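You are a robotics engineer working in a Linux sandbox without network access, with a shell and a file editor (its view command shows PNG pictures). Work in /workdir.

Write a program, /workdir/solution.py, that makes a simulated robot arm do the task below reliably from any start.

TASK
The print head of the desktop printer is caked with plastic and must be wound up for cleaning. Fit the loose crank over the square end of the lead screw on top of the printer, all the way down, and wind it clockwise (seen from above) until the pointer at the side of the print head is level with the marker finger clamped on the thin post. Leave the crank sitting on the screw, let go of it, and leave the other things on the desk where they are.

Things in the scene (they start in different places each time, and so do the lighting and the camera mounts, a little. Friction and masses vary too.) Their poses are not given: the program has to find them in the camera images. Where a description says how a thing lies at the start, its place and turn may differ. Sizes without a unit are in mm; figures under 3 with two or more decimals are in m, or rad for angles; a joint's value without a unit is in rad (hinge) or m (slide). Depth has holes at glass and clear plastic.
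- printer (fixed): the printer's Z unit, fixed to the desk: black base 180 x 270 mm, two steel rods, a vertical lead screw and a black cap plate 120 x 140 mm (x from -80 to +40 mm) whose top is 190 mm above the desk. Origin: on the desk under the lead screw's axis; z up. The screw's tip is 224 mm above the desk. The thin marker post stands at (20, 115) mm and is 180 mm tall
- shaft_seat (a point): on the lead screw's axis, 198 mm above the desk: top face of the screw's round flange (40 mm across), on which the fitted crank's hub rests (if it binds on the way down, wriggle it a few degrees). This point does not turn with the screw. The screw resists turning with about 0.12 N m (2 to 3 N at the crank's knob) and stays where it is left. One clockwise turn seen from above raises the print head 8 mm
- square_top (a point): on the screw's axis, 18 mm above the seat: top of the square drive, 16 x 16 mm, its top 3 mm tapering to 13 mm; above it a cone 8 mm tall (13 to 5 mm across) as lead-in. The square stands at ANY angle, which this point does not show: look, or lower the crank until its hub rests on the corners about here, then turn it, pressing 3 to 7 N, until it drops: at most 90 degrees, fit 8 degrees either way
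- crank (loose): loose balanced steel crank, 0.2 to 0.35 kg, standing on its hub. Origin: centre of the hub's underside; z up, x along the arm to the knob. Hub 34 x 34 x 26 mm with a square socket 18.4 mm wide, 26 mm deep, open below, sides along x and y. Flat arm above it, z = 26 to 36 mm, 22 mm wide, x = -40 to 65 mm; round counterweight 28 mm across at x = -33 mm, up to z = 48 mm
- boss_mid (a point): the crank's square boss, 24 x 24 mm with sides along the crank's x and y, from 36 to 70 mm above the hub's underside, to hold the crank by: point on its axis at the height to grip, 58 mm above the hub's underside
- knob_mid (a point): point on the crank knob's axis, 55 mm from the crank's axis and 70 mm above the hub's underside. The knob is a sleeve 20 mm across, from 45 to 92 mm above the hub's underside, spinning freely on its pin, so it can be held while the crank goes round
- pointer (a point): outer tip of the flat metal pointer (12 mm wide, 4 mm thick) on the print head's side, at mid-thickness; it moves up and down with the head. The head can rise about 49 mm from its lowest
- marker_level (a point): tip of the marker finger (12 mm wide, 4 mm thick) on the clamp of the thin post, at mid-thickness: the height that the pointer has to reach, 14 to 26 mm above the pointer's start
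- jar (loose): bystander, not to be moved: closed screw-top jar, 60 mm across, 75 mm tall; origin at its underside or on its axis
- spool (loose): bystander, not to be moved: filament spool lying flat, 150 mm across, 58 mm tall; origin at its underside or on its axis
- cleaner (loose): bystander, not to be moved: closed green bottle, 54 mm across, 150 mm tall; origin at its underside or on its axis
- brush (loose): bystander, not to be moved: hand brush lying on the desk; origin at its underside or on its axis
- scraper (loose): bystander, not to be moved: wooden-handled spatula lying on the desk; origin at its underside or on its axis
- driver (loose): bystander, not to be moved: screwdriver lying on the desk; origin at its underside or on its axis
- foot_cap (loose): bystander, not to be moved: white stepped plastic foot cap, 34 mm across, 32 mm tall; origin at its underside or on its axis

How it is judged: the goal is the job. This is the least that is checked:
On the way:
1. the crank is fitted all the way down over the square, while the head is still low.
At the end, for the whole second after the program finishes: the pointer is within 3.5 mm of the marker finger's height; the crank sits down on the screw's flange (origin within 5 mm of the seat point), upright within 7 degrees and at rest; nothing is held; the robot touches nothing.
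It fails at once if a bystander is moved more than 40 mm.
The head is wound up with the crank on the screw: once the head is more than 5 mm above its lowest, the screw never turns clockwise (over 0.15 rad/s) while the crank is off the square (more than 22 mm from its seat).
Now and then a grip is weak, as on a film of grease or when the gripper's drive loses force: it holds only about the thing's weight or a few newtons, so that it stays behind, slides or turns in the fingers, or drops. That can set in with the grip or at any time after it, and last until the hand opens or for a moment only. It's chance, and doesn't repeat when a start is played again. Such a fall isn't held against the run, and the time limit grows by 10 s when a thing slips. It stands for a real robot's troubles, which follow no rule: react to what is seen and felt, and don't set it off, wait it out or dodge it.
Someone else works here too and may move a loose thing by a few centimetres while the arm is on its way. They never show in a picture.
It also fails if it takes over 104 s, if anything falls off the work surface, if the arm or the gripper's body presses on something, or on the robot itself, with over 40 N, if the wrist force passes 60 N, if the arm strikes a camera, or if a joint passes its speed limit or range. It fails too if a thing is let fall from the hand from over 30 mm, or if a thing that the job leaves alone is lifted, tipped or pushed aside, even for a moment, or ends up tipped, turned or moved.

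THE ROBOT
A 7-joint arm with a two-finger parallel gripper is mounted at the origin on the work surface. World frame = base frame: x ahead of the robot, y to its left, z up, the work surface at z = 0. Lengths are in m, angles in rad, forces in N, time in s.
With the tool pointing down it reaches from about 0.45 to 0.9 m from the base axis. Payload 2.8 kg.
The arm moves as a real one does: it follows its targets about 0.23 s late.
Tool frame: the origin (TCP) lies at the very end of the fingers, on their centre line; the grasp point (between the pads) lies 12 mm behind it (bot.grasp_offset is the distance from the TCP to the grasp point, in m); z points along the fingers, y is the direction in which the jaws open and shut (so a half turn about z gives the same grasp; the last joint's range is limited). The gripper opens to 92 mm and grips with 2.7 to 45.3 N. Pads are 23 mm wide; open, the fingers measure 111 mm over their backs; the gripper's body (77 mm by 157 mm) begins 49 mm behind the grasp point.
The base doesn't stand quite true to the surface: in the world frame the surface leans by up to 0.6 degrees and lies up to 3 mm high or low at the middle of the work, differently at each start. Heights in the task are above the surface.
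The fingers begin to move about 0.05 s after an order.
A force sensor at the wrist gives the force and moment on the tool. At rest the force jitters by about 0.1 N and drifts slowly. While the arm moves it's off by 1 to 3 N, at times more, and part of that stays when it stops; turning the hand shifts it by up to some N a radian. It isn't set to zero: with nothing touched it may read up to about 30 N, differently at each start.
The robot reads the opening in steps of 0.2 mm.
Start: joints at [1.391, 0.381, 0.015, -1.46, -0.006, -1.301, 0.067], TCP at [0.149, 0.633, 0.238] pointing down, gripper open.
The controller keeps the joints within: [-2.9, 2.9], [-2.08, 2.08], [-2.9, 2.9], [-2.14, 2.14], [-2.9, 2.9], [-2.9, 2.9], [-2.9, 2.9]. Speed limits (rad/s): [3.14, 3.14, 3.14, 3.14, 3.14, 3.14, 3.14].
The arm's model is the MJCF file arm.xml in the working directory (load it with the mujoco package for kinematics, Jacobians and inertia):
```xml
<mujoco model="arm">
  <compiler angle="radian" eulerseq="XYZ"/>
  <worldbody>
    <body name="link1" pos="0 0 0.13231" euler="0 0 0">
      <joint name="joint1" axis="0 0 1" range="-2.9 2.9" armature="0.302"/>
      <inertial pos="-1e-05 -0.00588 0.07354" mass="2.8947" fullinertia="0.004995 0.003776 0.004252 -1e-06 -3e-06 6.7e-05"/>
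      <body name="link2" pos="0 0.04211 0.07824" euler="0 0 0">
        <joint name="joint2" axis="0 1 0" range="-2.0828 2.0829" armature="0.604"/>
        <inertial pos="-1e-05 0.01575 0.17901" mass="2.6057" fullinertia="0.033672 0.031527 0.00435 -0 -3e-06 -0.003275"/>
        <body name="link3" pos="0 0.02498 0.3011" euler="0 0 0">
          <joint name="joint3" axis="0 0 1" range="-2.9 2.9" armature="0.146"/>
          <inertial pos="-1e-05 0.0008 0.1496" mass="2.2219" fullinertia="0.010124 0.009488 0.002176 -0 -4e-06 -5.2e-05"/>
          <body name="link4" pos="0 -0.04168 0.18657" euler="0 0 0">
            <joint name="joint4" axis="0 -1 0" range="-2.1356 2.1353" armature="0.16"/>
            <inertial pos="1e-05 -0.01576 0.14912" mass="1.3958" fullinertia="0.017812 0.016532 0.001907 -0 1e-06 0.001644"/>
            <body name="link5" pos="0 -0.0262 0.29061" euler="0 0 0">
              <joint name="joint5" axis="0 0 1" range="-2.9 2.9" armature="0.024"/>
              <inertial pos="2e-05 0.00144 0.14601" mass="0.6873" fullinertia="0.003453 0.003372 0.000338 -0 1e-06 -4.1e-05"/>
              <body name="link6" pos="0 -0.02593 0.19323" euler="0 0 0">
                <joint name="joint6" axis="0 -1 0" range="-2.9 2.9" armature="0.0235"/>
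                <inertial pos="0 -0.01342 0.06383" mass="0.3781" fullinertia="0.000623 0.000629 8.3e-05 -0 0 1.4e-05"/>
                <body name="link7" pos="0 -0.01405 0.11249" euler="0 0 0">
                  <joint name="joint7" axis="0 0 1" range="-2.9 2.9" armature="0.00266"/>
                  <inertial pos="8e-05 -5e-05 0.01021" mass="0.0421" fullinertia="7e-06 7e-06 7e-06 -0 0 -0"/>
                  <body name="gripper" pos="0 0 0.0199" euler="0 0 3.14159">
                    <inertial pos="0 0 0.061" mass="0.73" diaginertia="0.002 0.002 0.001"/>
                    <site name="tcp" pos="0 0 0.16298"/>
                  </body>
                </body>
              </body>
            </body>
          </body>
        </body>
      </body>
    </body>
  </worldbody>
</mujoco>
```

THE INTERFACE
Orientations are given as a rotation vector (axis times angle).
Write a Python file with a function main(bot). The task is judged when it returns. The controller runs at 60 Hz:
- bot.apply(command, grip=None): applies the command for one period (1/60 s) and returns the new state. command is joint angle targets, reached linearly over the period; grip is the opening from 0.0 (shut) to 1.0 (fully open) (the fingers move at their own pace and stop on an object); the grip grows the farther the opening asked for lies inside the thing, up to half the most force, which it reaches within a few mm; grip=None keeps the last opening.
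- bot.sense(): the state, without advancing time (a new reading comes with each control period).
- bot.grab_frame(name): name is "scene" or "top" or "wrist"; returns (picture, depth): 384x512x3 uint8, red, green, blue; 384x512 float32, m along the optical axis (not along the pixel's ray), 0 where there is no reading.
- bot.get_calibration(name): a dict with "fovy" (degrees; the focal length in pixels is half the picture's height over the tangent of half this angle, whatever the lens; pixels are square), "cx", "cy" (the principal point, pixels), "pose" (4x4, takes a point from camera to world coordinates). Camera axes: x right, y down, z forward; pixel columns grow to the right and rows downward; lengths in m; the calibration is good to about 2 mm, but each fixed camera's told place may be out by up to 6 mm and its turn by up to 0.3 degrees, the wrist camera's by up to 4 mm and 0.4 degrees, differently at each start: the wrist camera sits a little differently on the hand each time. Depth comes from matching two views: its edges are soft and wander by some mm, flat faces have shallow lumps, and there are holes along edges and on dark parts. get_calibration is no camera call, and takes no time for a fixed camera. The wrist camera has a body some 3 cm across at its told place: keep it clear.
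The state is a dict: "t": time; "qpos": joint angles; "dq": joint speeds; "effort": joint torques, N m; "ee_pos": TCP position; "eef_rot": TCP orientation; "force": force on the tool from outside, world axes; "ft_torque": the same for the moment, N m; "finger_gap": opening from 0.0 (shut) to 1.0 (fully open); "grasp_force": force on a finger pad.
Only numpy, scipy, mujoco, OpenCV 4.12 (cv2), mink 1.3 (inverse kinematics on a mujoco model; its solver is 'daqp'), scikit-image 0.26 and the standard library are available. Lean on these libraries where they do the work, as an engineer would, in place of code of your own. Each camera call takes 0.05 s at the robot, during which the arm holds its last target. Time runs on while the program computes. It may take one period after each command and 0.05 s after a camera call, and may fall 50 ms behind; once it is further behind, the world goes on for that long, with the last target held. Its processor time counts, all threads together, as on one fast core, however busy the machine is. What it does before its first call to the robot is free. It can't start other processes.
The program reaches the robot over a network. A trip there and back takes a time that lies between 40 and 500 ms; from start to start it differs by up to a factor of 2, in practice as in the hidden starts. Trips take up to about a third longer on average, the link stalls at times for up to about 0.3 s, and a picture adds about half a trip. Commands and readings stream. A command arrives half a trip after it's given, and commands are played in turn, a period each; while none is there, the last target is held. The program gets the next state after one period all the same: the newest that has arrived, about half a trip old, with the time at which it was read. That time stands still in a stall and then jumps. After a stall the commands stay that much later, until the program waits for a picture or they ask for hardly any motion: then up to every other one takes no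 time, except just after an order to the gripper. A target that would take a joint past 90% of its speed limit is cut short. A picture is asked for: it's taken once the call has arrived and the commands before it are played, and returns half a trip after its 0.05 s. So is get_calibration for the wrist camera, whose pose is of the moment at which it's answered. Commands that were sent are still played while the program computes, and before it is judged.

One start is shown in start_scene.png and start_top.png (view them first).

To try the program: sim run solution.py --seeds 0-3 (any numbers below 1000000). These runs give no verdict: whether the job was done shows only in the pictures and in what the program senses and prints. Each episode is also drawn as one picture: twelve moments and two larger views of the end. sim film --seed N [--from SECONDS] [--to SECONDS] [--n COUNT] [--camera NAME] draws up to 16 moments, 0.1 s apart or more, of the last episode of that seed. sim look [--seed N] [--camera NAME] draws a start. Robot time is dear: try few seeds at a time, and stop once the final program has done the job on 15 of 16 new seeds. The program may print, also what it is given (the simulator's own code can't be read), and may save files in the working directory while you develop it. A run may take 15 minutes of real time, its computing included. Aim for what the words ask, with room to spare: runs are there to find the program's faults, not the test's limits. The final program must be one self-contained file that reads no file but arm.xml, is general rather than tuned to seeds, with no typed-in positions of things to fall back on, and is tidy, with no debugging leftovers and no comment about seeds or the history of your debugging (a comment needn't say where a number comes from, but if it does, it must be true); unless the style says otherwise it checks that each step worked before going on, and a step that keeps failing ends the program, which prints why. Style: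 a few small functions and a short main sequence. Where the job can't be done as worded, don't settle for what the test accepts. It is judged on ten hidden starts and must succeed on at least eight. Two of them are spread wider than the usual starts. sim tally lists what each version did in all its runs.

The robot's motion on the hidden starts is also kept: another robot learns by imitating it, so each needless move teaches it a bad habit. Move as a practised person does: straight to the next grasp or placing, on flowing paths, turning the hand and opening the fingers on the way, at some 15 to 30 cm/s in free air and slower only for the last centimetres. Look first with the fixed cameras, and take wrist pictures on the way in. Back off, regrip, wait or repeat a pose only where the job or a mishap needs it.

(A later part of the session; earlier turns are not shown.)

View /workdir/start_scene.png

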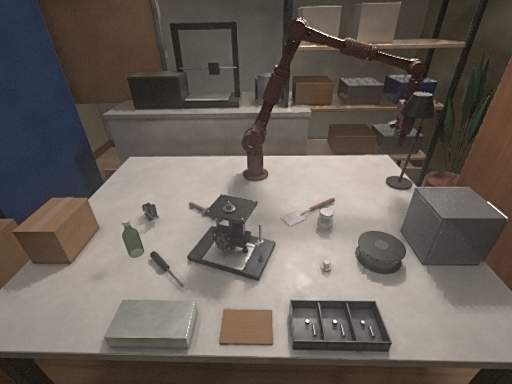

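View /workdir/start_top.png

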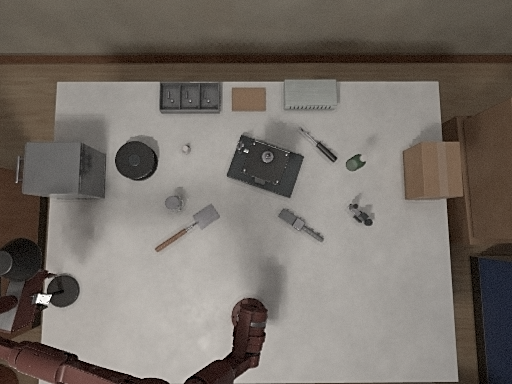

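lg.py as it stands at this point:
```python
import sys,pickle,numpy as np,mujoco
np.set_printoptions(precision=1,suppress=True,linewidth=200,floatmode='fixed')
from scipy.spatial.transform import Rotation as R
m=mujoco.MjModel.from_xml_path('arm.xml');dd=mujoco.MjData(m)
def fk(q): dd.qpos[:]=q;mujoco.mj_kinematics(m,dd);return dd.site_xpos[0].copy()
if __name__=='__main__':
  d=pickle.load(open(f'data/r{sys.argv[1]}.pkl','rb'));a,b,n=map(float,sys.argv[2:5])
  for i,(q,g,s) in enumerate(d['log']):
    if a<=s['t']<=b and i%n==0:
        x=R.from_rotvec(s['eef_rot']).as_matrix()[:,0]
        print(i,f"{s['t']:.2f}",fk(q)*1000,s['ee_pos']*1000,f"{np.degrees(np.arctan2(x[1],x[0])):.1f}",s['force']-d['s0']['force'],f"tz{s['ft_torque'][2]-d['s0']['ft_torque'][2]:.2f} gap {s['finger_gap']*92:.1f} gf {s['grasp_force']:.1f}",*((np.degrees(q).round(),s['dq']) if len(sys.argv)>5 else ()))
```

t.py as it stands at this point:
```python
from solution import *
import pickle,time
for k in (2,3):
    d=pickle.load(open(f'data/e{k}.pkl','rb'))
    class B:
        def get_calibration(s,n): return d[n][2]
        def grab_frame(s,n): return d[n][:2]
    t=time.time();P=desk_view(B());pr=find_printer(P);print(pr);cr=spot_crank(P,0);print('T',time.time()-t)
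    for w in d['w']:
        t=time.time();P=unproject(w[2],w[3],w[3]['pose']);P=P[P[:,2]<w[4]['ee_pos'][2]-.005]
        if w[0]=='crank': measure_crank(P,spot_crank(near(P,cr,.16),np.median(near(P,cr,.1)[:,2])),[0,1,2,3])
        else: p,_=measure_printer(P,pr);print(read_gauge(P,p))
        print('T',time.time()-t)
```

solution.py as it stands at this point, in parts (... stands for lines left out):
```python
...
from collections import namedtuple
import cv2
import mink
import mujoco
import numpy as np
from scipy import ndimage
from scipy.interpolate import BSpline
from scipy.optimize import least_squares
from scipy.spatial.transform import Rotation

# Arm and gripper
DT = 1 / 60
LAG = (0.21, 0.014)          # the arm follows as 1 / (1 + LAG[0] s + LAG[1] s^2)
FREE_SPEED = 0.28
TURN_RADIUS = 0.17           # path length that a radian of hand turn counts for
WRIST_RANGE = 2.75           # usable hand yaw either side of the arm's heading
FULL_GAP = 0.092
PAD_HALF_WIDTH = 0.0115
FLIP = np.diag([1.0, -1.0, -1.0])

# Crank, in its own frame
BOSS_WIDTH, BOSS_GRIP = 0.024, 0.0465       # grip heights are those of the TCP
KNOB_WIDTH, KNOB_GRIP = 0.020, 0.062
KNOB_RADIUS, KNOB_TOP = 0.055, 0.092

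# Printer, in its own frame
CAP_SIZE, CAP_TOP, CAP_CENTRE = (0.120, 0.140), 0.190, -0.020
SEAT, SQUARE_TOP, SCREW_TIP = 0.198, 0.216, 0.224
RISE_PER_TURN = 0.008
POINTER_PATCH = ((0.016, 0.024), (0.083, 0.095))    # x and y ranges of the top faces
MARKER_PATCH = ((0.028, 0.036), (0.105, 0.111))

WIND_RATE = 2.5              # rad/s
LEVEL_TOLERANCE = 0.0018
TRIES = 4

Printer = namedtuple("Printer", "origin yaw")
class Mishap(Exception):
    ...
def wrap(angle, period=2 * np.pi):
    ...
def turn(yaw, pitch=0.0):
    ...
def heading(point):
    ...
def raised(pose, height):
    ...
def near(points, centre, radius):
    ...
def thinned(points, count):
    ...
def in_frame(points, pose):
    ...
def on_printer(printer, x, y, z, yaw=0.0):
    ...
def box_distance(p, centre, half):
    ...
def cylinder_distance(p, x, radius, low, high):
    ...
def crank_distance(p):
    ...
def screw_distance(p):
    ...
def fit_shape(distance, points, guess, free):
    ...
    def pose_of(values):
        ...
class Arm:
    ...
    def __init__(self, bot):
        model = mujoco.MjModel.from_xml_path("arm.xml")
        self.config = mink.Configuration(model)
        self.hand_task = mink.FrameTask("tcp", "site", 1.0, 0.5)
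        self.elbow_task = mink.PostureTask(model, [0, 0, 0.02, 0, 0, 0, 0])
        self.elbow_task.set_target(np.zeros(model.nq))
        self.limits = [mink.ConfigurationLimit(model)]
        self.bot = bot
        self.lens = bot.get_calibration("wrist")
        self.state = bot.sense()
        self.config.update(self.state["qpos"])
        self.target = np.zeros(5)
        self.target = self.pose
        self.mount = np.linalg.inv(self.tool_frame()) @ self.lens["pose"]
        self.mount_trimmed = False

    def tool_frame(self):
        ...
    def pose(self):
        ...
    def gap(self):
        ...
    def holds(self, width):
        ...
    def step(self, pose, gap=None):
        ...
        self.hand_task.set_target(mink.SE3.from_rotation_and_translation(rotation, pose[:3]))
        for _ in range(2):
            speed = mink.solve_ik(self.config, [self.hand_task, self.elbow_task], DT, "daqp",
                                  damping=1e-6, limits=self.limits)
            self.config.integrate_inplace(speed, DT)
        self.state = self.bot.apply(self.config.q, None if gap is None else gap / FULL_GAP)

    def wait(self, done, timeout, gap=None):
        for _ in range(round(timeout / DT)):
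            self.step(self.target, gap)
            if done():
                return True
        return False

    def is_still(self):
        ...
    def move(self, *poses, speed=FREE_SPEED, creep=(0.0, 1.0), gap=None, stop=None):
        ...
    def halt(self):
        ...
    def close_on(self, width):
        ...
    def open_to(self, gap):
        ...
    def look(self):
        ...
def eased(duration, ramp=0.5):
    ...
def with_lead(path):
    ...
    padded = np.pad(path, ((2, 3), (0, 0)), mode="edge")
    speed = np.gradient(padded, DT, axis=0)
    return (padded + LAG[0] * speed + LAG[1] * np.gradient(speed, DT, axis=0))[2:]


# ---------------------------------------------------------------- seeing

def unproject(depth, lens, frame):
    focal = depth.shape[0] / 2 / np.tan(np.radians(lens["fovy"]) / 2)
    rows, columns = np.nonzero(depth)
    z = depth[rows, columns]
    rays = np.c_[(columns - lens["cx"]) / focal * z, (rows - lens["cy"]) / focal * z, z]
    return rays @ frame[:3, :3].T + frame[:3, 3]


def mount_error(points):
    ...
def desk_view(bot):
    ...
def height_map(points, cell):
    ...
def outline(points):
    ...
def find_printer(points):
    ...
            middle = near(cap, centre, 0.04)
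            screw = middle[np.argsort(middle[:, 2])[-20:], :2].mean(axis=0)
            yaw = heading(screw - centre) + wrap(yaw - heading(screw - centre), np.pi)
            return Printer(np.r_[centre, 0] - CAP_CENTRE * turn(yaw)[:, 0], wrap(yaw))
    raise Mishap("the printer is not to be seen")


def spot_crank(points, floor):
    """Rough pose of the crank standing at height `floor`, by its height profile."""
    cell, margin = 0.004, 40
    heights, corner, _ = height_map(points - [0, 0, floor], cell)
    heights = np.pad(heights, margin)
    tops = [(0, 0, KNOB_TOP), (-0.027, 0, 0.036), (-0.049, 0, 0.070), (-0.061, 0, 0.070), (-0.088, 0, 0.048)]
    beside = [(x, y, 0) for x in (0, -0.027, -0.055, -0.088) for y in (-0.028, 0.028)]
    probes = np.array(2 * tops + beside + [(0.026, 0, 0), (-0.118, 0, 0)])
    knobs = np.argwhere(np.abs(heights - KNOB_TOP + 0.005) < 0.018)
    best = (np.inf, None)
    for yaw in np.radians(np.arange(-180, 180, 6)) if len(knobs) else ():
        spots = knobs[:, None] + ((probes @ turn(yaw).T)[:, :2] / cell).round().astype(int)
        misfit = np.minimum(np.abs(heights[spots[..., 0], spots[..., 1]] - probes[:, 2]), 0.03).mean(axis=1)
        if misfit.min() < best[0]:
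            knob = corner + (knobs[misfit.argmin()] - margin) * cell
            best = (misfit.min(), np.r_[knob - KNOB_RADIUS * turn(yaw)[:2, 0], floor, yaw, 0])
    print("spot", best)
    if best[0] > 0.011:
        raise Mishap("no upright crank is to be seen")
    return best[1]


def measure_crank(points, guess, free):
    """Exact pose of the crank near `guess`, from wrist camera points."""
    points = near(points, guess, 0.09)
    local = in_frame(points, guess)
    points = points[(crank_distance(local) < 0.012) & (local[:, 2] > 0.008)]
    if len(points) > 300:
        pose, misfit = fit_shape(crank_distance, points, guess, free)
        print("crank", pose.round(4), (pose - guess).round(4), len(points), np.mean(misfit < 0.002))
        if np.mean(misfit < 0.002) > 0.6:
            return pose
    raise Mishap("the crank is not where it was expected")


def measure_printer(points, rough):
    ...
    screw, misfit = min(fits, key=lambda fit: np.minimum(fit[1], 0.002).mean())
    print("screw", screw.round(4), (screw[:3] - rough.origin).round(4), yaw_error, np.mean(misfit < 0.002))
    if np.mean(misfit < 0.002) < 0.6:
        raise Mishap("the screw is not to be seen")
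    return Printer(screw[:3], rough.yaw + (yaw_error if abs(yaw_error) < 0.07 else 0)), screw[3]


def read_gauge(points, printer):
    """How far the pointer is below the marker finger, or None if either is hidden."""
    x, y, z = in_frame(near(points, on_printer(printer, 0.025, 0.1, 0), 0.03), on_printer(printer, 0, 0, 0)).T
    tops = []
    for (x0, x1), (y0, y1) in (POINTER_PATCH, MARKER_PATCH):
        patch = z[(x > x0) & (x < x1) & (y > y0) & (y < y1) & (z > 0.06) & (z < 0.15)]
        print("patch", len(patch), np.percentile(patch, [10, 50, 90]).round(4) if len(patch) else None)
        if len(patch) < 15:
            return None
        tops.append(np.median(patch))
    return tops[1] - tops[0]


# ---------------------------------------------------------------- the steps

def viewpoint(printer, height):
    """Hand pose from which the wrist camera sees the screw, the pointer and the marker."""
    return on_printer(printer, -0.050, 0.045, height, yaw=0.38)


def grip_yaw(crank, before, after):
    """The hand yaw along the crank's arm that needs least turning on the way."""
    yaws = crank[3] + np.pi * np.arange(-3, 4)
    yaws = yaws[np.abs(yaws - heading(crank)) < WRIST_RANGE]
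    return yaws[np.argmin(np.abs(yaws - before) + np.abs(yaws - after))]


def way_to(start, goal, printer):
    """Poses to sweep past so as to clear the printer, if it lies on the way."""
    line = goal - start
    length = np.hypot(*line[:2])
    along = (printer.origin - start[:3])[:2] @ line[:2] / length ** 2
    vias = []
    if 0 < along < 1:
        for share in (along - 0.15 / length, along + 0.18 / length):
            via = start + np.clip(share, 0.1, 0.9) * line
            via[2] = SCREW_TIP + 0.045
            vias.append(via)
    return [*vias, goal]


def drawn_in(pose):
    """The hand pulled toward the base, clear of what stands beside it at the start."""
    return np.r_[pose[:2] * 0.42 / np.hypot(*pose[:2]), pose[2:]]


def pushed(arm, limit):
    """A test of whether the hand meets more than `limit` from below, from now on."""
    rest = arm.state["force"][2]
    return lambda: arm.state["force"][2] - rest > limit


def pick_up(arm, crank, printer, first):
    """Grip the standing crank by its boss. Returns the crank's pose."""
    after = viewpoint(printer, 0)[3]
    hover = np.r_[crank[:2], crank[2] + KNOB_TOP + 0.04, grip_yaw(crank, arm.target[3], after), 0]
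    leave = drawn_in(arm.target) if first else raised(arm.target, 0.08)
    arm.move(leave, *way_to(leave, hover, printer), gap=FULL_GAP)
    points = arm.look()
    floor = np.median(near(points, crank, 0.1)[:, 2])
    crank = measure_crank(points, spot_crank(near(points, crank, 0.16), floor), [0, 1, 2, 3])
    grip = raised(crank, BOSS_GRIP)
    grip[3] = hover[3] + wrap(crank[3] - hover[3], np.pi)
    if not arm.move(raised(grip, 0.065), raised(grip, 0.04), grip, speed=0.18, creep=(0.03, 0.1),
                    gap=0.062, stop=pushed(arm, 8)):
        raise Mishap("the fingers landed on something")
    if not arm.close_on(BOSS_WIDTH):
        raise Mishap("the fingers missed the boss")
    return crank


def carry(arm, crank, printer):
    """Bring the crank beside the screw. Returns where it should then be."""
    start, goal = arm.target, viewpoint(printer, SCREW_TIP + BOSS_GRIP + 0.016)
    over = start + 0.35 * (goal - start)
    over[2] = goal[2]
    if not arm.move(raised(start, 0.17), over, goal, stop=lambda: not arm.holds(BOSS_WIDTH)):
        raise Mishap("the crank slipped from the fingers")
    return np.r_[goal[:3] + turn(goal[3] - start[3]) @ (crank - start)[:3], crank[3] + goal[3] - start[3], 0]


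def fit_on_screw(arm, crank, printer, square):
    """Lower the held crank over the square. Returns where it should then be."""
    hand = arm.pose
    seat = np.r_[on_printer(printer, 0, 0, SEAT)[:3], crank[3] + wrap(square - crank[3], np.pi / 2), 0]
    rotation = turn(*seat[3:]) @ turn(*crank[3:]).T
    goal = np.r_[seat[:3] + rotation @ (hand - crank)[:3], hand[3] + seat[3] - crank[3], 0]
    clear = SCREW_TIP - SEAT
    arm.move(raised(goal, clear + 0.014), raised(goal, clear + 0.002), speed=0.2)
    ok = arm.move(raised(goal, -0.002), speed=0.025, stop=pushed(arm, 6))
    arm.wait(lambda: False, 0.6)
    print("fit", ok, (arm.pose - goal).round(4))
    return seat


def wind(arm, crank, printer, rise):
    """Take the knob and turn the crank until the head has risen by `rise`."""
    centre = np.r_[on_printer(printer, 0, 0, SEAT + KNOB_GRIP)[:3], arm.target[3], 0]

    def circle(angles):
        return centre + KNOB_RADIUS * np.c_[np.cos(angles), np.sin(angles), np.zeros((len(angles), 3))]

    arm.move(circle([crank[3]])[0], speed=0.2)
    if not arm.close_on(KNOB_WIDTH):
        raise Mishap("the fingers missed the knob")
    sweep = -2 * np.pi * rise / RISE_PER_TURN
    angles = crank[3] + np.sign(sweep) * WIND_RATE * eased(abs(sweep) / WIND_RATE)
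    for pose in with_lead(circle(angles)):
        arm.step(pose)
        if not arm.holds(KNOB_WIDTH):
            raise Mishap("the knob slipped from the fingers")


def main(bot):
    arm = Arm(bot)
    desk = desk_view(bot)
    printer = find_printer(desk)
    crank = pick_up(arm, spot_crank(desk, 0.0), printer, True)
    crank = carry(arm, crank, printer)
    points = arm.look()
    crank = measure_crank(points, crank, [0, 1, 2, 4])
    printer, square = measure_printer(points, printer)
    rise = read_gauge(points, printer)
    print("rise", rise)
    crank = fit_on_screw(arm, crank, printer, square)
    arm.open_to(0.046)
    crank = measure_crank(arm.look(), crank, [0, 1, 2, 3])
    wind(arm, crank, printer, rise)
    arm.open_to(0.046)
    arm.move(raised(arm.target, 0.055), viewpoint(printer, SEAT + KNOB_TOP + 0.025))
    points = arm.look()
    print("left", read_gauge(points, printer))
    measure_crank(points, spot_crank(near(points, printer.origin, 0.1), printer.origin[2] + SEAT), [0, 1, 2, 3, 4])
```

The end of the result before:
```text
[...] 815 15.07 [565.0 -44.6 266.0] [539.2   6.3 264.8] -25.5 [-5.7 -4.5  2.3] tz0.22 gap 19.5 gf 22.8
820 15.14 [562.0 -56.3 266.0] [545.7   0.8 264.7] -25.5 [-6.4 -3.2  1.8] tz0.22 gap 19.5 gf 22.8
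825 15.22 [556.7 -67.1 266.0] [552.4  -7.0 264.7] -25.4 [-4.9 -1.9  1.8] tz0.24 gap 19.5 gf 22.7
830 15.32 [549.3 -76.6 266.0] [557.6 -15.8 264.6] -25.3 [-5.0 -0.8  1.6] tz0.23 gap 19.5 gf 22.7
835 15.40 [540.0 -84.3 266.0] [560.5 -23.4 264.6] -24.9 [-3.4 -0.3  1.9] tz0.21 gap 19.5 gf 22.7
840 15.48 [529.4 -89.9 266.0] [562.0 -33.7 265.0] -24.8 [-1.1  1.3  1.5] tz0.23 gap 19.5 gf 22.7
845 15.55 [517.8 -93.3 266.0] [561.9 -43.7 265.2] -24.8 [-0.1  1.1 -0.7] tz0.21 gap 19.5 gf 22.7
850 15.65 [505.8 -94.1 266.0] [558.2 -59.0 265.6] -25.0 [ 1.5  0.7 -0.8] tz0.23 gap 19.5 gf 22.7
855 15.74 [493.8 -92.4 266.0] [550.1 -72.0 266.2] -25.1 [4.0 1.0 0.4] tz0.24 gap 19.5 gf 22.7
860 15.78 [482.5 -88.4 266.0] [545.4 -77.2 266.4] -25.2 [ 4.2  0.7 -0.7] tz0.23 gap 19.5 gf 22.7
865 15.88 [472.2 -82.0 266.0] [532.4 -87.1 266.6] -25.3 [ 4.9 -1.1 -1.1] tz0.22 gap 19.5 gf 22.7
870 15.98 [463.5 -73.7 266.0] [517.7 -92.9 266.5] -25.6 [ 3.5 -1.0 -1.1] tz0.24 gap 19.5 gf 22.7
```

```bash
cd /workdir; cat > ed.py <<'E'
s=open('solution.py').read()
def rep(a,b):
    global s
    assert s.count(a)==1,(s.count(a),a); s=s.replace(a,b)
def between(a,b,new):
    global s
    i=s.index(a); j=s.index(b,i) if b else len(s); s=s[:i]+new+s[j:]
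E
cat ed.py > e1.py; cat >> e1.py <<'E'
rep("LAG = (0.21, 0.014)          # the arm follows as 1 / (1 + LAG[0] s + LAG[1] s^2)\n",
"LAG = 0.23\nLAG_SHRINK = 0.008           # share of a circle's radius that the lag takes, per (rad/s)^2\n")
rep("""[0, 0, 0.02, 0, 0, 0, 0])
        self.elbow_task.set_target(np.zeros(model.nq))
""","""[0, 0, 1, 0, 0, 0, 0])
""")
rep("""        self.config.update(self.state["qpos"])
""","""        self.config.update(self.state["qpos"])
        self.elbow_task.set_target_from_configuration(self.config)
""")
between("    def wait(self","def unproject",'''    def wait(self, timeout, done=None, gap=None):
        for _ in range(round(timeout / DT)):
            self.step(self.target, gap)
            if done and done():
                break

    def is_still(self):
        return np.abs(self.state["dq"]).max() < 0.04

    def follow(self, path, gap=None, stop=None):
        """Play a path. If stop() comes true, stay where the hand then is and return False."""
        for pose in path:
            self.step(pose, gap)
            if stop and stop():
                for held in np.linspace(self.target, self.pose, 8):
                    self.step(held)
                return False
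        return True

    def move(self, *poses, speed=FREE_SPEED, creep=(0.0, 1.0), ramp=0.7, gap=None, stop=None):
        """Sweep past `poses` to the last; `creep` is the (length, speed) of a slow finish."""
        corners = np.array([self.target, *poses])
        degree = min(len(poses), 2)
        knots = np.r_[[0] * degree, np.linspace(0, 1, len(corners) - degree + 1), [1] * degree]
        curve = BSpline(knots, corners, degree)(np.linspace(0, 1, 300))
        steps = np.linalg.norm(np.diff(curve, axis=0) * [1, 1, 1, TURN_RADIUS, TURN_RADIUS], axis=1)
        left = np.cumsum(steps[::-1])[::-1]
        times = np.r_[0, np.cumsum(steps / np.where(left <= creep[0], creep[1], speed))]
        ticks = np.linspace(0, times[-1], max(round(times[-1] / DT), 6))
        along = smoothed(np.interp(ticks, times, np.r_[0, np.cumsum(steps)]), ramp)
        path = np.array([np.interp(along, np.r_[0, np.cumsum(steps)], c) for c in curve.T]).T
        return self.follow(path, gap, stop)

    def close_on(self, width):
        """Shut the fingers and tell whether they stopped on something this wide."""
        self.wait(1.5, lambda: self.state["grasp_force"] > 10 or self.gap < width - 0.006, gap=0.0)
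        self.wait(0.3, lambda: self.holds(width))
        return self.holds(width)

    def open_to(self, gap):
        self.wait(0.15, gap=gap)

    def look(self):
        """World points seen by the wrist camera, without those on the fingers."""
        self.wait(LAG)
        for _ in range(TRIES):
            _, depth = self.bot.grab_frame("wrist")
            self.state = self.bot.sense()
            if self.is_still():
                break
            self.wait(1.0, self.is_still)
        points = unproject(depth, self.lens, self.mount)
        if not self.mount_trimmed and self.gap > FULL_GAP - 0.004:
            error = mount_error(points)
            print("mount", error.round(4))
            self.mount[:3, 3] -= error
            points -= error
            self.mount_trimmed = True
        x, y, z = points.T
        fingers = (z < 0.004) & (np.abs(x) < PAD_HALF_WIDTH + 0.004) & (np.abs(y) > self.gap / 2 - 0.002)
        frame = self.tool_frame()
        return points[~fingers & (z > -0.052)] @ frame[:3, :3].T + frame[:3, 3]


def smoothed(progress, ramp):
    """The same progress, a value each period, with its changes of speed spread over `ramp`."""
    window = np.hanning(round(ramp / DT))
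    return np.convolve(np.pad(progress, len(window) - 3, mode="edge"), window / window.sum(), "valid")


# ---------------------------------------------------------------- seeing

''')
between("def spot_crank","def measure_crank",'''def spot_crank(points):
    """Rough pose of an upright crank: a knob-like peak with the crank's profile beside it."""
    cell, margin = 0.004, 32
    heights, corner, _ = height_map(points, cell)
    heights = np.pad(heights, margin)
    ring = np.abs(np.hypot(*np.ogrid[-7:8, -7:8]) - 6.5) < 0.5
    knobs = np.argwhere((heights > KNOB_TOP - 0.02)
                        & (heights > ndimage.maximum_filter(heights, footprint=ring) + 0.02))
    if len(knobs):
        floors = ndimage.median_filter(heights, 3)[tuple(knobs.T)] - KNOB_TOP
        x, z = np.array([(-0.027, 0.036), (-0.049, 0.070), (-0.061, 0.070), (-0.088, 0.048)]).T
        beside = [(along, side) for along in (0, -0.027, -0.055, -0.088) for side in (-0.028, 0.028)]
        probes = np.array([*zip(x, 0 * x), *beside, (-0.118, 0)])
        yaws = np.radians(np.arange(-180, 180, 6))
        misfits = []
        for yaw in yaws:
            spots = knobs[:, None] + (probes @ turn(yaw)[:2, :2].T / cell).round().astype(int)
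            seen = heights[spots[..., 0], spots[..., 1]] - floors[:, None]
            misfits.append(np.minimum(np.abs(seen[:, :4] - z), 0.03).mean(axis=1)
                           + np.clip(seen[:, 4:] - 0.015, 0, 0.03).mean(axis=1))
        i, k = np.unravel_index(np.argmin(misfits), np.shape(misfits))
        print("spot", misfits[i][k].round(4), len(knobs))
        if misfits[i][k] < 0.008:
            knob = corner + (knobs[k] - margin) * cell
            return np.r_[knob - KNOB_RADIUS * turn(yaws[i])[:2, 0], floors[k], yaws[i], 0]
    raise Mishap("no upright crank is to be seen")


''')
between("def read_gauge",None,'''def read_gauge(points, printer):
    """How far the pointer is below the marker finger."""
    x, y, z = in_frame(near(points, on_printer(printer, 0.025, 0.1, 0), 0.03), on_printer(printer, 0, 0, 0)).T
    tops = []
    for (x0, x1), (y0, y1) in (POINTER_PATCH, MARKER_PATCH):
        patch = z[(x > x0) & (x < x1) & (y > y0) & (y < y1) & (z > 0.06) & (z < 0.15)]
        alike = np.abs(patch - patch[:, None]) < 0.002
        if alike.sum(axis=1).max(initial=0) < 20:
            return None
        tops.append(np.median(patch[alike[alike.sum(axis=1).argmax()]]))
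        print("patch", len(patch), alike.sum(axis=1).max(), tops[-1].round(4))
    return tops[1] - tops[0]


# ---------------------------------------------------------------- the steps

def viewpoint(printer, height):
    """Hand pose from which the wrist camera sees the screw, the pointer and the marker."""
    return on_printer(printer, -0.050, 0.048, height, yaw=0.38)


def grip_yaw(crank, before, after):
    """The hand yaw along the crank's arm that needs least turning on the way."""
    yaws = crank[3] + np.pi * np.arange(-3, 4)
    yaws = yaws[np.abs(yaws - heading(crank)) < WRIST_RANGE]
    return yaws[np.argmin(np.abs(yaws - before) + np.abs(yaws - after))]


def way_to(start, goal, printer):
    """Poses to sweep past: round the base, and over the printer if it lies on the way."""
    first, last, middle = heading(start), heading(goal), heading(printer.origin)
    if abs(last - first) < 0.1:
        return [goal]
    crossing = min(first, last) - 0.3 < middle < max(first, last)
    crossing = crossing and abs(middle - first) < abs(last - first)
    shares = (np.array([-0.4, 0.4]) * np.sign(last - first) + middle - first) / (last - first) if crossing else [0.5]
    vias = []
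    for share in np.clip(shares, 0.05, 0.95):
        via = start + share * (goal - start)
        reach = np.interp(share, [0, 1], [np.hypot(*start[:2]), np.hypot(*goal[:2])])
        via[:2] = reach * turn(first + share * (last - first))[:2, 0]
        via[2] = SCREW_TIP + 0.045 if crossing else max(start[2], goal[2]) - 0.02
        vias.append(via)
    return [*vias, goal]


def drawn_in(pose):
    """The hand pulled toward the base, clear of what stands beside it at the start."""
    return np.r_[pose[:2] * 0.44 / np.hypot(*pose[:2]), pose[2:]]


def pushed(arm, limit):
    """A test of whether the hand meets more than `limit` from below, from now on."""
    rest = arm.state["force"][2]
    return lambda: arm.state["force"][2] - rest > limit


def is_seated(crank, printer):
    offset = crank[:3] - on_printer(printer, 0, 0, SEAT)[:3]
    return np.hypot(*offset[:2]) < 0.008 and offset[2] < 0.0025


def pick_up(arm, crank, printer, leave):
    """Grip the standing crank by its boss, setting out past `leave`. Returns its pose."""
    yaw = grip_yaw(crank, arm.target[3], viewpoint(printer, 0)[3])
    hover = np.r_[crank[:2], crank[2] + KNOB_TOP + 0.04, yaw, 0]
    arm.move(leave, *way_to(leave, hover, printer), gap=FULL_GAP)
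    points = near(arm.look(), crank, 0.16)
    crank = measure_crank(points, spot_crank(points), [0, 1, 2, 3])
    grip = raised(crank, BOSS_GRIP)
    grip[3] = yaw + wrap(crank[3] - yaw, np.pi)
    print("moved", (grip - hover).round(4))
    if not arm.move(raised(grip, 0.075), raised(grip, 0.04), grip, speed=0.16, creep=(0.02, 0.08),
                    ramp=0.5, gap=0.066, stop=pushed(arm, 8)):
        raise Mishap("the fingers landed on something")
    arm.wait(0.1)
    if not arm.close_on(BOSS_WIDTH):
        raise Mishap("the fingers missed the boss")
    return crank


def carry(arm, crank, printer):
    """Bring the crank beside the screw. Returns where it should then be."""
    start, goal = arm.target, viewpoint(printer, SCREW_TIP + BOSS_GRIP + 0.016)
    over = start + 0.35 * (goal - start)
    over[2] = goal[2]
    if not arm.move(raised(start, 0.17), over, goal, stop=lambda: arm.gap < BOSS_WIDTH / 2):
        raise Mishap("the crank slipped from the fingers")
    return np.r_[goal[:3] + turn(goal[3] - start[3]) @ (crank - start)[:3], crank[3] + goal[3] - start[3], 0]


def lower_on_square(arm, crank, printer, square):
    """Lower the held crank over the square, wriggling it if it binds. Returns its pose."""
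    hand = arm.pose
    seat = np.r_[on_printer(printer, 0, 0, SEAT)[:3], crank[3] + wrap(square - crank[3], np.pi / 2), 0]
    rotation = turn(*seat[3:]) @ turn(*crank[3:]).T
    goal = np.r_[seat[:3] + rotation @ (hand - crank)[:3], hand[3] + seat[3] - crank[3],
                 hand[4] - crank[4] * np.cos(crank[3] - hand[3])]
    clear = SCREW_TIP - SEAT
    blocked = pushed(arm, 7)
    arm.move(raised(goal, clear + 0.016), raised(goal, clear + 0.006), raised(goal, -0.001),
             speed=0.16, creep=(clear + 0.003, 0.022), ramp=0.5, stop=blocked)
    points = arm.look()
    print("fit", (arm.pose - goal).round(4))
    return measure_crank(points, seat + arm.pose - goal, [0, 1, 2, 3])


def wind(arm, crank, printer, rise):
    """Take the knob and turn the crank until the head has risen by `rise`."""
    centre = np.r_[crank[:2], crank[2] + KNOB_GRIP, arm.target[3], 0]
    sweep = -2 * np.pi * rise / RISE_PER_TURN
    angles = crank[3] + smoothed(np.linspace(0, sweep, round(abs(sweep) / WIND_RATE / DT) + 2), 0.7)
    radii = KNOB_RADIUS * (1 + LAG_SHRINK * np.gradient(angles, DT) ** 2)
    circle = centre + radii[:, None] * np.c_[np.cos(angles), np.sin(angles), np.zeros((len(angles), 3))]
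    arm.open_to(KNOB_OPENING)
    arm.move(circle[0], speed=0.18, ramp=0.5)
    arm.wait(0.15)
    if not arm.close_on(KNOB_WIDTH):
        raise Mishap("the fingers missed the knob")
    if not arm.follow(circle, stop=lambda: not arm.holds(KNOB_WIDTH)):
        raise Mishap("the knob slipped from the fingers")
    arm.wait(LAG)


def main(bot):
    arm = Arm(bot)
    desk = desk_view(bot)
    printer = find_printer(desk)
    crank = pick_up(arm, spot_crank(desk[desk[:, 2] < 0.26]), printer, drawn_in(arm.target))
    crank = carry(arm, crank, printer)
    points = arm.look()
    crank = measure_crank(points, crank, [0, 1, 2, 4])
    printer, square = measure_printer(points, printer)
    rise = read_gauge(points, printer)
    print("rise", rise)
    crank = lower_on_square(arm, crank, printer, square)
    print("seated", is_seated(crank, printer))
    wind(arm, crank, printer, rise)
    arm.open_to(KNOB_OPENING)
    away = viewpoint(printer, SEAT + KNOB_TOP + 0.025)
    arm.move(np.r_[arm.target[:2], away[2] + 0.005, arm.target[3:]], away, speed=0.2, ramp=0.6)
    points = arm.look()
    print("left", read_gauge(points, printer))
    measure_crank(points, spot_crank(near(points, printer.origin, 0.1)), [0, 1, 2, 3, 4])
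''')
rep("KNOB_RADIUS, KNOB_TOP = 0.055, 0.092\n","KNOB_RADIUS, KNOB_TOP = 0.055, 0.092\nKNOB_OPENING = 0.046\n")
rep("((0.016, 0.024), (0.083, 0.095)) ","((0.013, 0.027), (0.080, 0.096)) ")
rep("((0.028, 0.036), (0.105, 0.111))","((0.029, 0.038), (0.103, 0.111))")
open('solution.py','w').write(s)
E
python e1.py
cat > fake.py <<'E'
# kinematic dry run of the free-air paths over a wide spread of layouts
import solution as S, numpy as np, pickle
from solution import *
from lg import m,dd,mujoco
d=pickle.load(open('data/r9355.pkl','rb'))
class B:
    def __init__(s): s.q=d['s0']['qpos'].copy(); s.Q=[s.q]; s.P=[]
    def get_calibration(s,n): return d['cal'][n]
    def sense(s):
        dd.qpos[:]=s.q;mujoco.mj_kinematics(m,dd)
        return dict(qpos=s.q,dq=s.q*0,ee_pos=dd.site_xpos[0].copy(),eef_rot=Rotation.from_matrix(dd.site_xmat[0].reshape(3,3)).as_rotvec(),finger_gap=.024/.092,force=np.zeros(3),grasp_force=20)
    def apply(s,q,g): s.q=q.copy(); s.Q.append(s.q); st=s.sense(); s.P.append(np.r_[st['ee_pos'],s.arm.target]); return st
rng=np.random.default_rng(0); img=np.zeros((900,1400,3),np.uint8)
for i in range(60):
    pr=Printer(np.r_[rng.uniform(.47,.68),rng.uniform(-.16,.16),0],rng.uniform(-.7,.7))
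    while 1:
        cr=np.r_[rng.uniform(.36,.66),rng.uniform(-.5,.45),0,rng.uniform(-np.pi,np.pi),0]
        if abs(cr[1]-pr.origin[1])>.24 and .45<np.hypot(*cr[:2])<.8: break
    b=B();a=Arm(b);b.arm=a
    yaw=grip_yaw(cr,a.target[3],viewpoint(pr,0)[3]);hover=np.r_[cr[:2],.132,yaw,0];lv=drawn_in(a.target)
    a.move(lv,*way_to(lv,hover,pr));n=len(b.P);a.move(np.r_[cr[:2],.0465,yaw,0]);n2=len(b.P);carry(a,cr,pr)
    P=np.array(b.P);Q=np.array(b.Q)
    L=in_frame(P[:,:3],on_printer(pr,0,0,0))
    def clear(L,rad,hang): # height above the printer's top whenever within rad of cap or post
        dist=np.minimum(box_distance(L[:,:2],(-.02,0),(.06,.07)),np.hypot(L[:,0]-.02,L[:,1]-.115)); return (L[dist<rad,2]-hang-.19).min(initial=1)
    lamp=np.hypot(P[:n,0]-.26,P[:n,1]-.62)
    r=[np.abs(P[:,:3]-P[:,3:6]).max(),np.abs(np.diff(Q,axis=0)).max()*60,np.abs(Q[:,3]).max(),np.abs(Q[:,6]).max(),clear(L[:n],.06,0),clear(L[:n],.1,-.06),clear(L[n2:],.07,.0465),lamp.min(),n/60]
    if r[0]>.001 or r[1]>2.4 or r[2]>2.1 or r[3]>2.8 or min(r[4:7])<.02 or i<4: print(i,pr.origin[:2].round(2),cr.round(2),np.round(r,3))
    if i<14: cv2.polylines(img,[np.c_[700-P[:,1]*1000,850-P[:,0]*1000].astype(np.int32)],False,rng.integers(80,255,3).tolist())
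cv2.circle(img,(80,590),60,(255,255,255));cv2.imwrite('v.png',img)
E
python fake.py
cat > t.py <<'E'
from solution import *
import pickle,time
for k in (2,3):
    d=pickle.load(open(f'data/e{k}.pkl','rb'))
    class B:
        def get_calibration(s,n): return d[n][2]
        def grab_frame(s,n): return d[n][:2]
    t=time.time();P=desk_view(B());pr=find_printer(P);cr=spot_crank(P[P[:,2]<.26]);print(cr,'T',time.time()-t)
    w=d['w'][4];P=unproject(w[2],w[3],w[3]['pose']);P=P[P[:,2]<w[4]['ee_pos'][2]-.005]
    measure_crank(P,spot_crank(near(P,cr,.16)),[0,1,2,3])
E
python t.py
```

View /workdir/v.png

```text
0 [ 0.6 -0.1] [0.4 0.3 0.0 2.6 0.0] [0.0 0.8 2.1 1.3 1.0 1.0 0.0 0.1 2.8]
1 [0.6 0.1] [ 0.6 -0.3  0.0  2.3  0.0] [0.0 0.7 1.9 0.4 0.1 0.1 0.0 0.1 5.0]
2 [ 0.5 -0.0] [0.5 0.3 0.0 2.7 0.0] [0.0 0.7 1.9 1.1 1.0 1.0 0.0 0.1 3.0]
3 [0.5 0.0] [ 0.5  0.3  0.0 -1.7  0.0] [0.0 0.7 1.9 0.7 1.0 1.0 0.0 0.1 2.6]
13 [ 0.5 -0.0] [ 0.4  0.3  0.0 -0.5  0.0] [0.0 1.5 2.1 1.9 1.0 1.0 0.0 0.1 2.6]
32 [0.6 0.1] [ 0.4 -0.3  0.0  0.5  0.0] [0.0 0.7 2.1 1.0 1.0 1.0 0.0 0.1 4.4]
spot 0.0048 54
[ 0.50251662  0.23378278 -0.00695132  1.04719755  0.        ] T 0.03541207313537598
spot 0.0002 48
crank [0.4916 0.2338 0.0066 0.9201 0.    ] [-0.0001  0.0039 -0.0012  0.0823  0.    ] 6754 0.9275147928994083
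spot 0.0033 74
[ 0.43840537 -0.44799015 -0.00593071  0.52359878  0.        ] T 0.029732704162597656
spot 0.0003 43
crank [ 0.4351 -0.4593  0.0023  0.5385  0.    ] [ 0.0012  0.005  -0.0009 -0.0898  0.    ] 7143 0.9307692307692308
```

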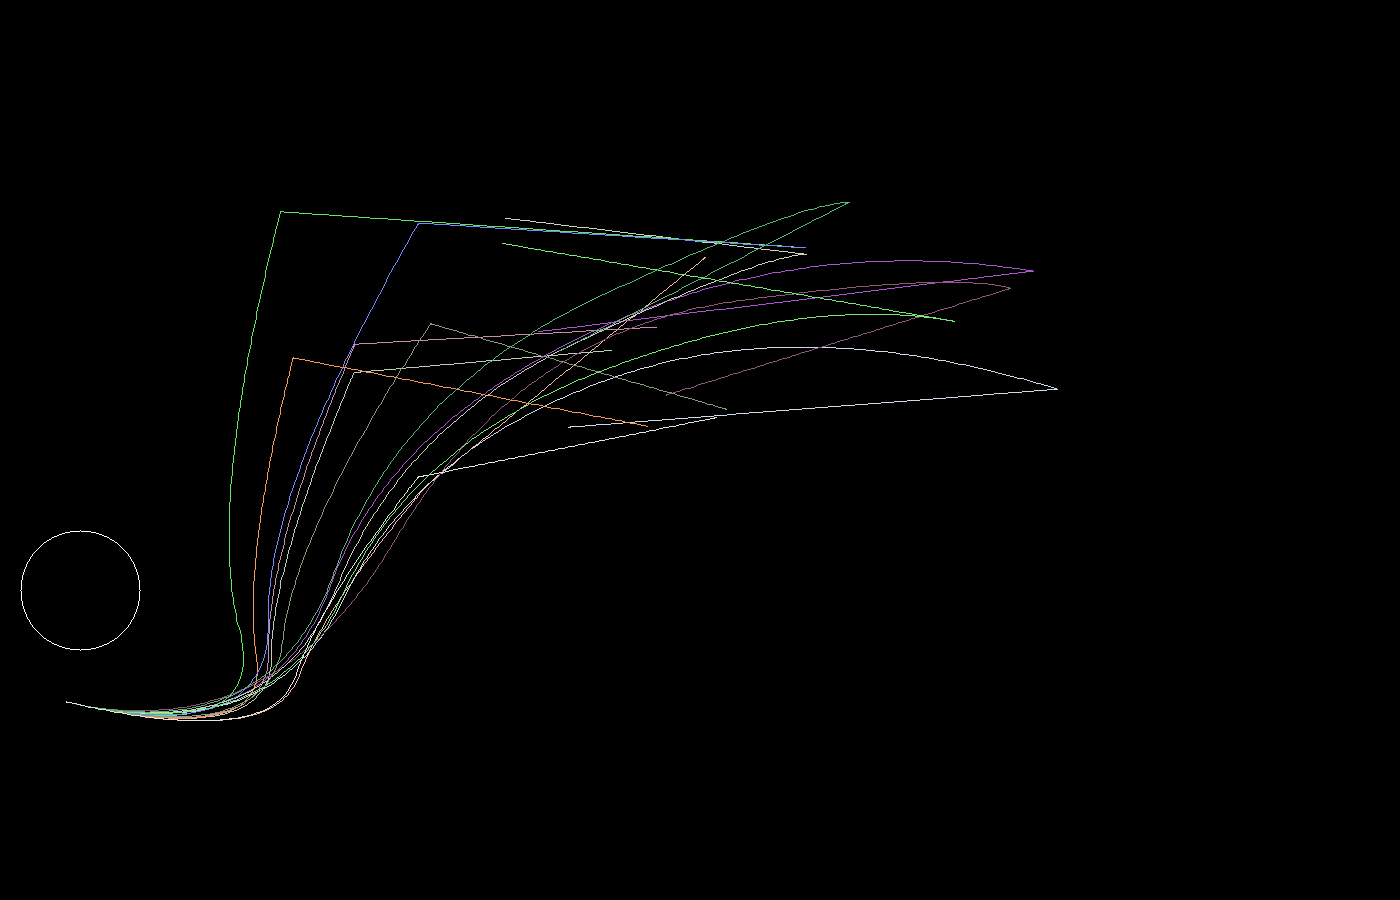

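```bash
cd /workdir; cat ed.py > e1.py; cat >> e1.py <<'E'
between("def way_to","def drawn_in",'''def way_to(start, goal, printer):
    """Poses to sweep past, arching over the printer if it lies on the way."""
    first, last, middle = heading(start), heading(goal), heading(printer.origin)
    if (middle - first) * (last - middle) <= 0:
        return [goal]
    vias = []
    for share in np.clip((middle - first) / (last - first) + np.array([-0.4, 0.4]) / abs(last - first), 0, 1):
        via = start + share * (goal - start)
        reach = np.interp(share, [0, 1], [np.hypot(*start[:2]), np.hypot(*goal[:2])])
        via[:2] = reach * turn(first + share * (last - first))[:2, 0]
        via[2] = max(via[2], SCREW_TIP + 0.045)
        vias.append(via)
    return [*vias, goal]


''')
open('solution.py','w').write(s)
E
python e1.py; sed -i 's/^import solution.*/&/; s/^rng=/np.set_printoptions(precision=3);rng=/' fake.py; python fake.py; cat solution.py rec.py > dev.py; sim run dev.py --seeds 1-4
```

```text
0 [ 0.600 -0.070] [0.360 0.270 0.000 2.590 0.000] [0.000 0.781 2.129 1.285 1.000 1.000 0.048 0.113 2.700]
1 [0.580 0.140] [ 0.580 -0.330  0.000  2.280  0.000] [0.000 0.663 1.923 0.443 0.069 0.120 0.046 0.113 5.050]
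2 [ 0.530 -0.020] [0.510 0.350 0.000 2.730 0.000] [0.000 0.648 1.885 1.088 1.000 1.000 0.047 0.113 2.800]
3 [0.540 0.030] [ 0.480  0.350  0.000 -1.710  0.000] [0.000 0.698 1.901 0.726 1.000 1.000 0.046 0.113 2.417]
13 [ 0.500 -0.030] [ 0.370  0.280  0.000 -0.530  0.000] [0.000 1.401 2.102 1.873 1.000 1.000 0.044 0.113 2.483]
32 [0.620 0.050] [ 0.380 -0.270  0.000  0.470  0.000] [0.000 0.684 2.106 0.985 1.000 1.000 0.045 0.113 4.383]
seed 1: ran (26.49 s, 0.24 s of it while the program computed)
  peaks (forces smoothed over 0.04 s; joint_speed as a share of its limit): {'wrist_N': 5.97, 'joint_speed': 0.22}
  printed:
    PIC top 0.35 dq 0.001
    spot 0.0032 65
    PIC wrist 6.06 dq 0.009
    mount [-0.0021 -0.003   0.    ]
    spot 0.0003 56
    crank [ 0.4381 -0.462   0.0025  0.5321  0.    ] [-0.004   0.0024 -0.0012 -0.0963  0.    ] 7854 0.9282442748091603
    moved [ 0.0037 -0.0099 -0.078   0.0085  0.    ]
    PIC wrist 10.95 dq 0.007
    crank [ 0.5255 -0.0495  0.2405  0.5825  0.0096] [-0.0009 -0.0003  0.0005  0.      0.0096] 16758 0.9456366237482118
    screw [ 0.5903 -0.0923  0.0015  0.6736  0.    ] [ 0.0052 -0.0061  0.0015] -0.0033706964126860584 0.9850746268656716
    patch 252 205 0.0813
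    patch 128 92 0.1041
    rise 0.02280752660642471
    PIC wrist 13.87 dq 0.002
    fit [ 0.0004 -0.0002  0.0006 -0.     -0.0011]
    crank [ 0.5908 -0.0926  0.2     0.6777 -0.0011] [ 0.0001 -0.0001 -0.      0.0041  0.    ] 16947 0.9513274336283186
    seated True
    PIC wrist 25.01 dq 0.02
    patch 240 200 0.1042
    patch 76 52 0.1035
    left -0.0006513705618529236
    spot 0.0001 55
    crank [ 0.589  -0.0919  0.1995  1.7235 -0.0033] [ 0.0016 -0.0038 -0.0015 -0.0567 -0.0033] 9827 0.9496951219512195
    saved data/r5895.pkl
seed 2: ran (23.27 s, 0.33 s of it while the program computed)
  peaks (forces smoothed over 0.04 s; joint_speed as a share of its limit): {'wrist_N': 9.79, 'joint_speed': 0.3}; upsets: ['crank was moved 19 mm at 2.5 s']
  printed:
    PIC top 0.49 dq 0.002
    spot 0.0055 59
    PIC wrist 3.52 dq 0.019
    mount [-0.0033  0.0001  0.    ]
    spot 0.0001 61
    crank [ 0.3704  0.3595  0.0033 -0.5031  0.    ] [ 0.0022 -0.0064 -0.0014  0.0205  0.    ] 8220 0.9328467153284672
    moved [ 0.0147 -0.0108 -0.0762 -0.0842  0.    ]
    PIC wrist 8.62 dq 0.057
    PIC wrist 9.07 dq 0.01
    crank [ 0.512  -0.0332  0.2402  0.0357  0.0044] [-0.0007  0.002   0.0002  0.      0.0044] 15889 0.9696092619392185
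    screw [ 0.5377 -0.0992  0.0011  0.0348  0.    ] [-0.0058 -0.0019  0.0011] 0.00951640668123499 0.9785932721712538
    patch 255 192 0.082
    patch 118 93 0.0997
    rise 0.017684559319036883
    PIC wrist 11.93 dq 0.002
    fit [ 0.0001  0.0003 -0.0001 -0.0001 -0.0001]
    crank [ 0.5378 -0.0988  0.199   0.0333 -0.0001] [ 0.      0.0001  0.     -0.0013  0.    ] 16324 0.9324522760646109
    seated True
    PIC wrist 21.77 dq 0.025
    patch 215 154 0.0995
    patch 105 68 0.0995
    left -3.3295190721982504e-06
    spot 0.0003 48
    crank [ 0.5376 -0.0984  0.199  -1.1826  0.0065] [ 0.0048  0.0002 -0.0011 -0.1354  0.0065] 11803 0.9568345323741008
    saved data/r6674.pkl
seed 3: ran (23.81 s, 0.27 s of it while the program computed)
  peaks (forces smoothed over 0.04 s; joint_speed as a share of its limit): {'wrist_N': 8.23, 'joint_speed': 0.34}; upsets: ['crank was moved 25 mm at 2.0 s']
  printed:
    PIC top 0.36 dq 0.001
    spot 0.0014 67
    PIC wrist 3.27 dq 0.011
    mount [-0.0003 -0.0002  0.    ]
    spot 0.0013 37
    crank [ 0.4328  0.3608  0.0023 -2.6374  0.    ] [ 0.0026  0.004  -0.0008 -0.0194  0.    ] 9231 0.943939393939394
    moved [-0.0097  0.0236 -0.0811 -0.1241  0.    ]
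    PIC wrist 8.24 dq 0.033
    crank [ 0.539  -0.0386  0.2398 -2.6982  0.0071] [-0.0009  0.0033 -0.0002  0.      0.0071] 12250 0.9574155653450808
    screw [ 0.5932 -0.0801  0.0026  1.2286  0.    ] [0.0004 0.0065 0.0026] -0.002021588938722285 0.9857142857142858
    patch 269 201 0.0833
    patch 133 101 0.1029
    rise 0.01964385409403495
    PIC wrist 11.55 dq 0.004
    fit [-0.0001 -0.0009  0.0004 -0.0007  0.0007]
    crank [ 0.5934 -0.0811  0.201  -1.9038  0.0007] [ 0.0003 -0.0002  0.      0.0099  0.    ] 12655 0.9490254872563718
    seated True
    PIC wrist 22.07 dq 0.045
    PIC wrist 22.33 dq 0.005
    patch 241 181 0.1024
    patch 92 73 0.1026
    left 0.00018984477035202674
    spot 0.0003 49
    crank [ 0.591  -0.0812  0.2004  1.5736 -0.0074] [-0.0031 -0.0025 -0.0018 -0.1019 -0.0074] 9792 0.9485714285714286
    saved data/r1254.pkl
seed 4: ran (26.83 s, 0.23 s of it while the program computed)
  peaks (forces smoothed over 0.04 s; joint_speed as a share of its limit): {'wrist_N': 6.8, 'joint_speed': 0.36}
  printed:
    PIC top 0.37 dq 0.001
    spot 0.0077 52
    PIC wrist 5.69 dq 0.022
    mount [-0.     -0.0004  0.    ]
    spot 0.0007 44
    crank [ 0.5496 -0.3374  0.0006  1.1031  0.    ] [ 0.0094  0.0019 -0.001   0.0559  0.    ] 8068 0.9301634472511144
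    moved [ 0.0071 -0.0053 -0.0783  0.0559  0.    ]
    PIC wrist 10.96 dq 0.025
    crank [0.4737 0.1611 0.2416 0.0566 0.003 ] [ 0.0028 -0.0002  0.0016  0.      0.003 ] 17461 0.9484978540772532
    screw [0.5064 0.1026 0.0011 0.6996 0.    ] [0.0034 0.0026 0.0011] -0.009789647009076585 0.9870689655172413
    patch 231 161 0.0818
    patch 142 105 0.1042
    rise 0.022358778238383004
    PIC wrist 14.18 dq 0.004
    fit [ 0.0006 -0.0003  0.0007  0.0019 -0.0019]
    crank [ 0.5073  0.1022  0.1997  0.7045 -0.0019] [ 0.0002 -0.0001 -0.0001  0.003   0.    ] 17714 0.9472140762463344
    seated True
    PIC wrist 25.39 dq 0.039
    patch 226 158 0.1045
    patch 109 81 0.1052
    left 0.000740362665485661
    spot 0.0234 15
    Traceback (most recent call last):
      File "/workdir/dev.py", line 535, in main
        try: _main(r)
             ~~~~~^^^
      File "/workdir/dev.py", line 519, in main
        measure_crank(points, spot_crank(near(points, printer.origin, 0.1)), [0, 1, 2, 3, 4])
                              ~~~~~~~~~~^^^^^^^^^^^^^^^^^^^^^^^^^^^^^^^^^^^
      File "/workdir/dev.py", line 343, in spot_crank
        raise Mishap("no upright crank is to be seen")
    program.Mishap: no upright crank is to be seen
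    
    saved data/r2005.pkl
seed 1 drawn, picture: /workdir/pics/film_10_1.png
seed 2 drawn, picture: /workdir/pics/film_10_2.png
seed 3 drawn, picture: /workdir/pics/film_10_3.png
seed 4 drawn, picture: /workdir/pics/film_10_4.png
4 run
```

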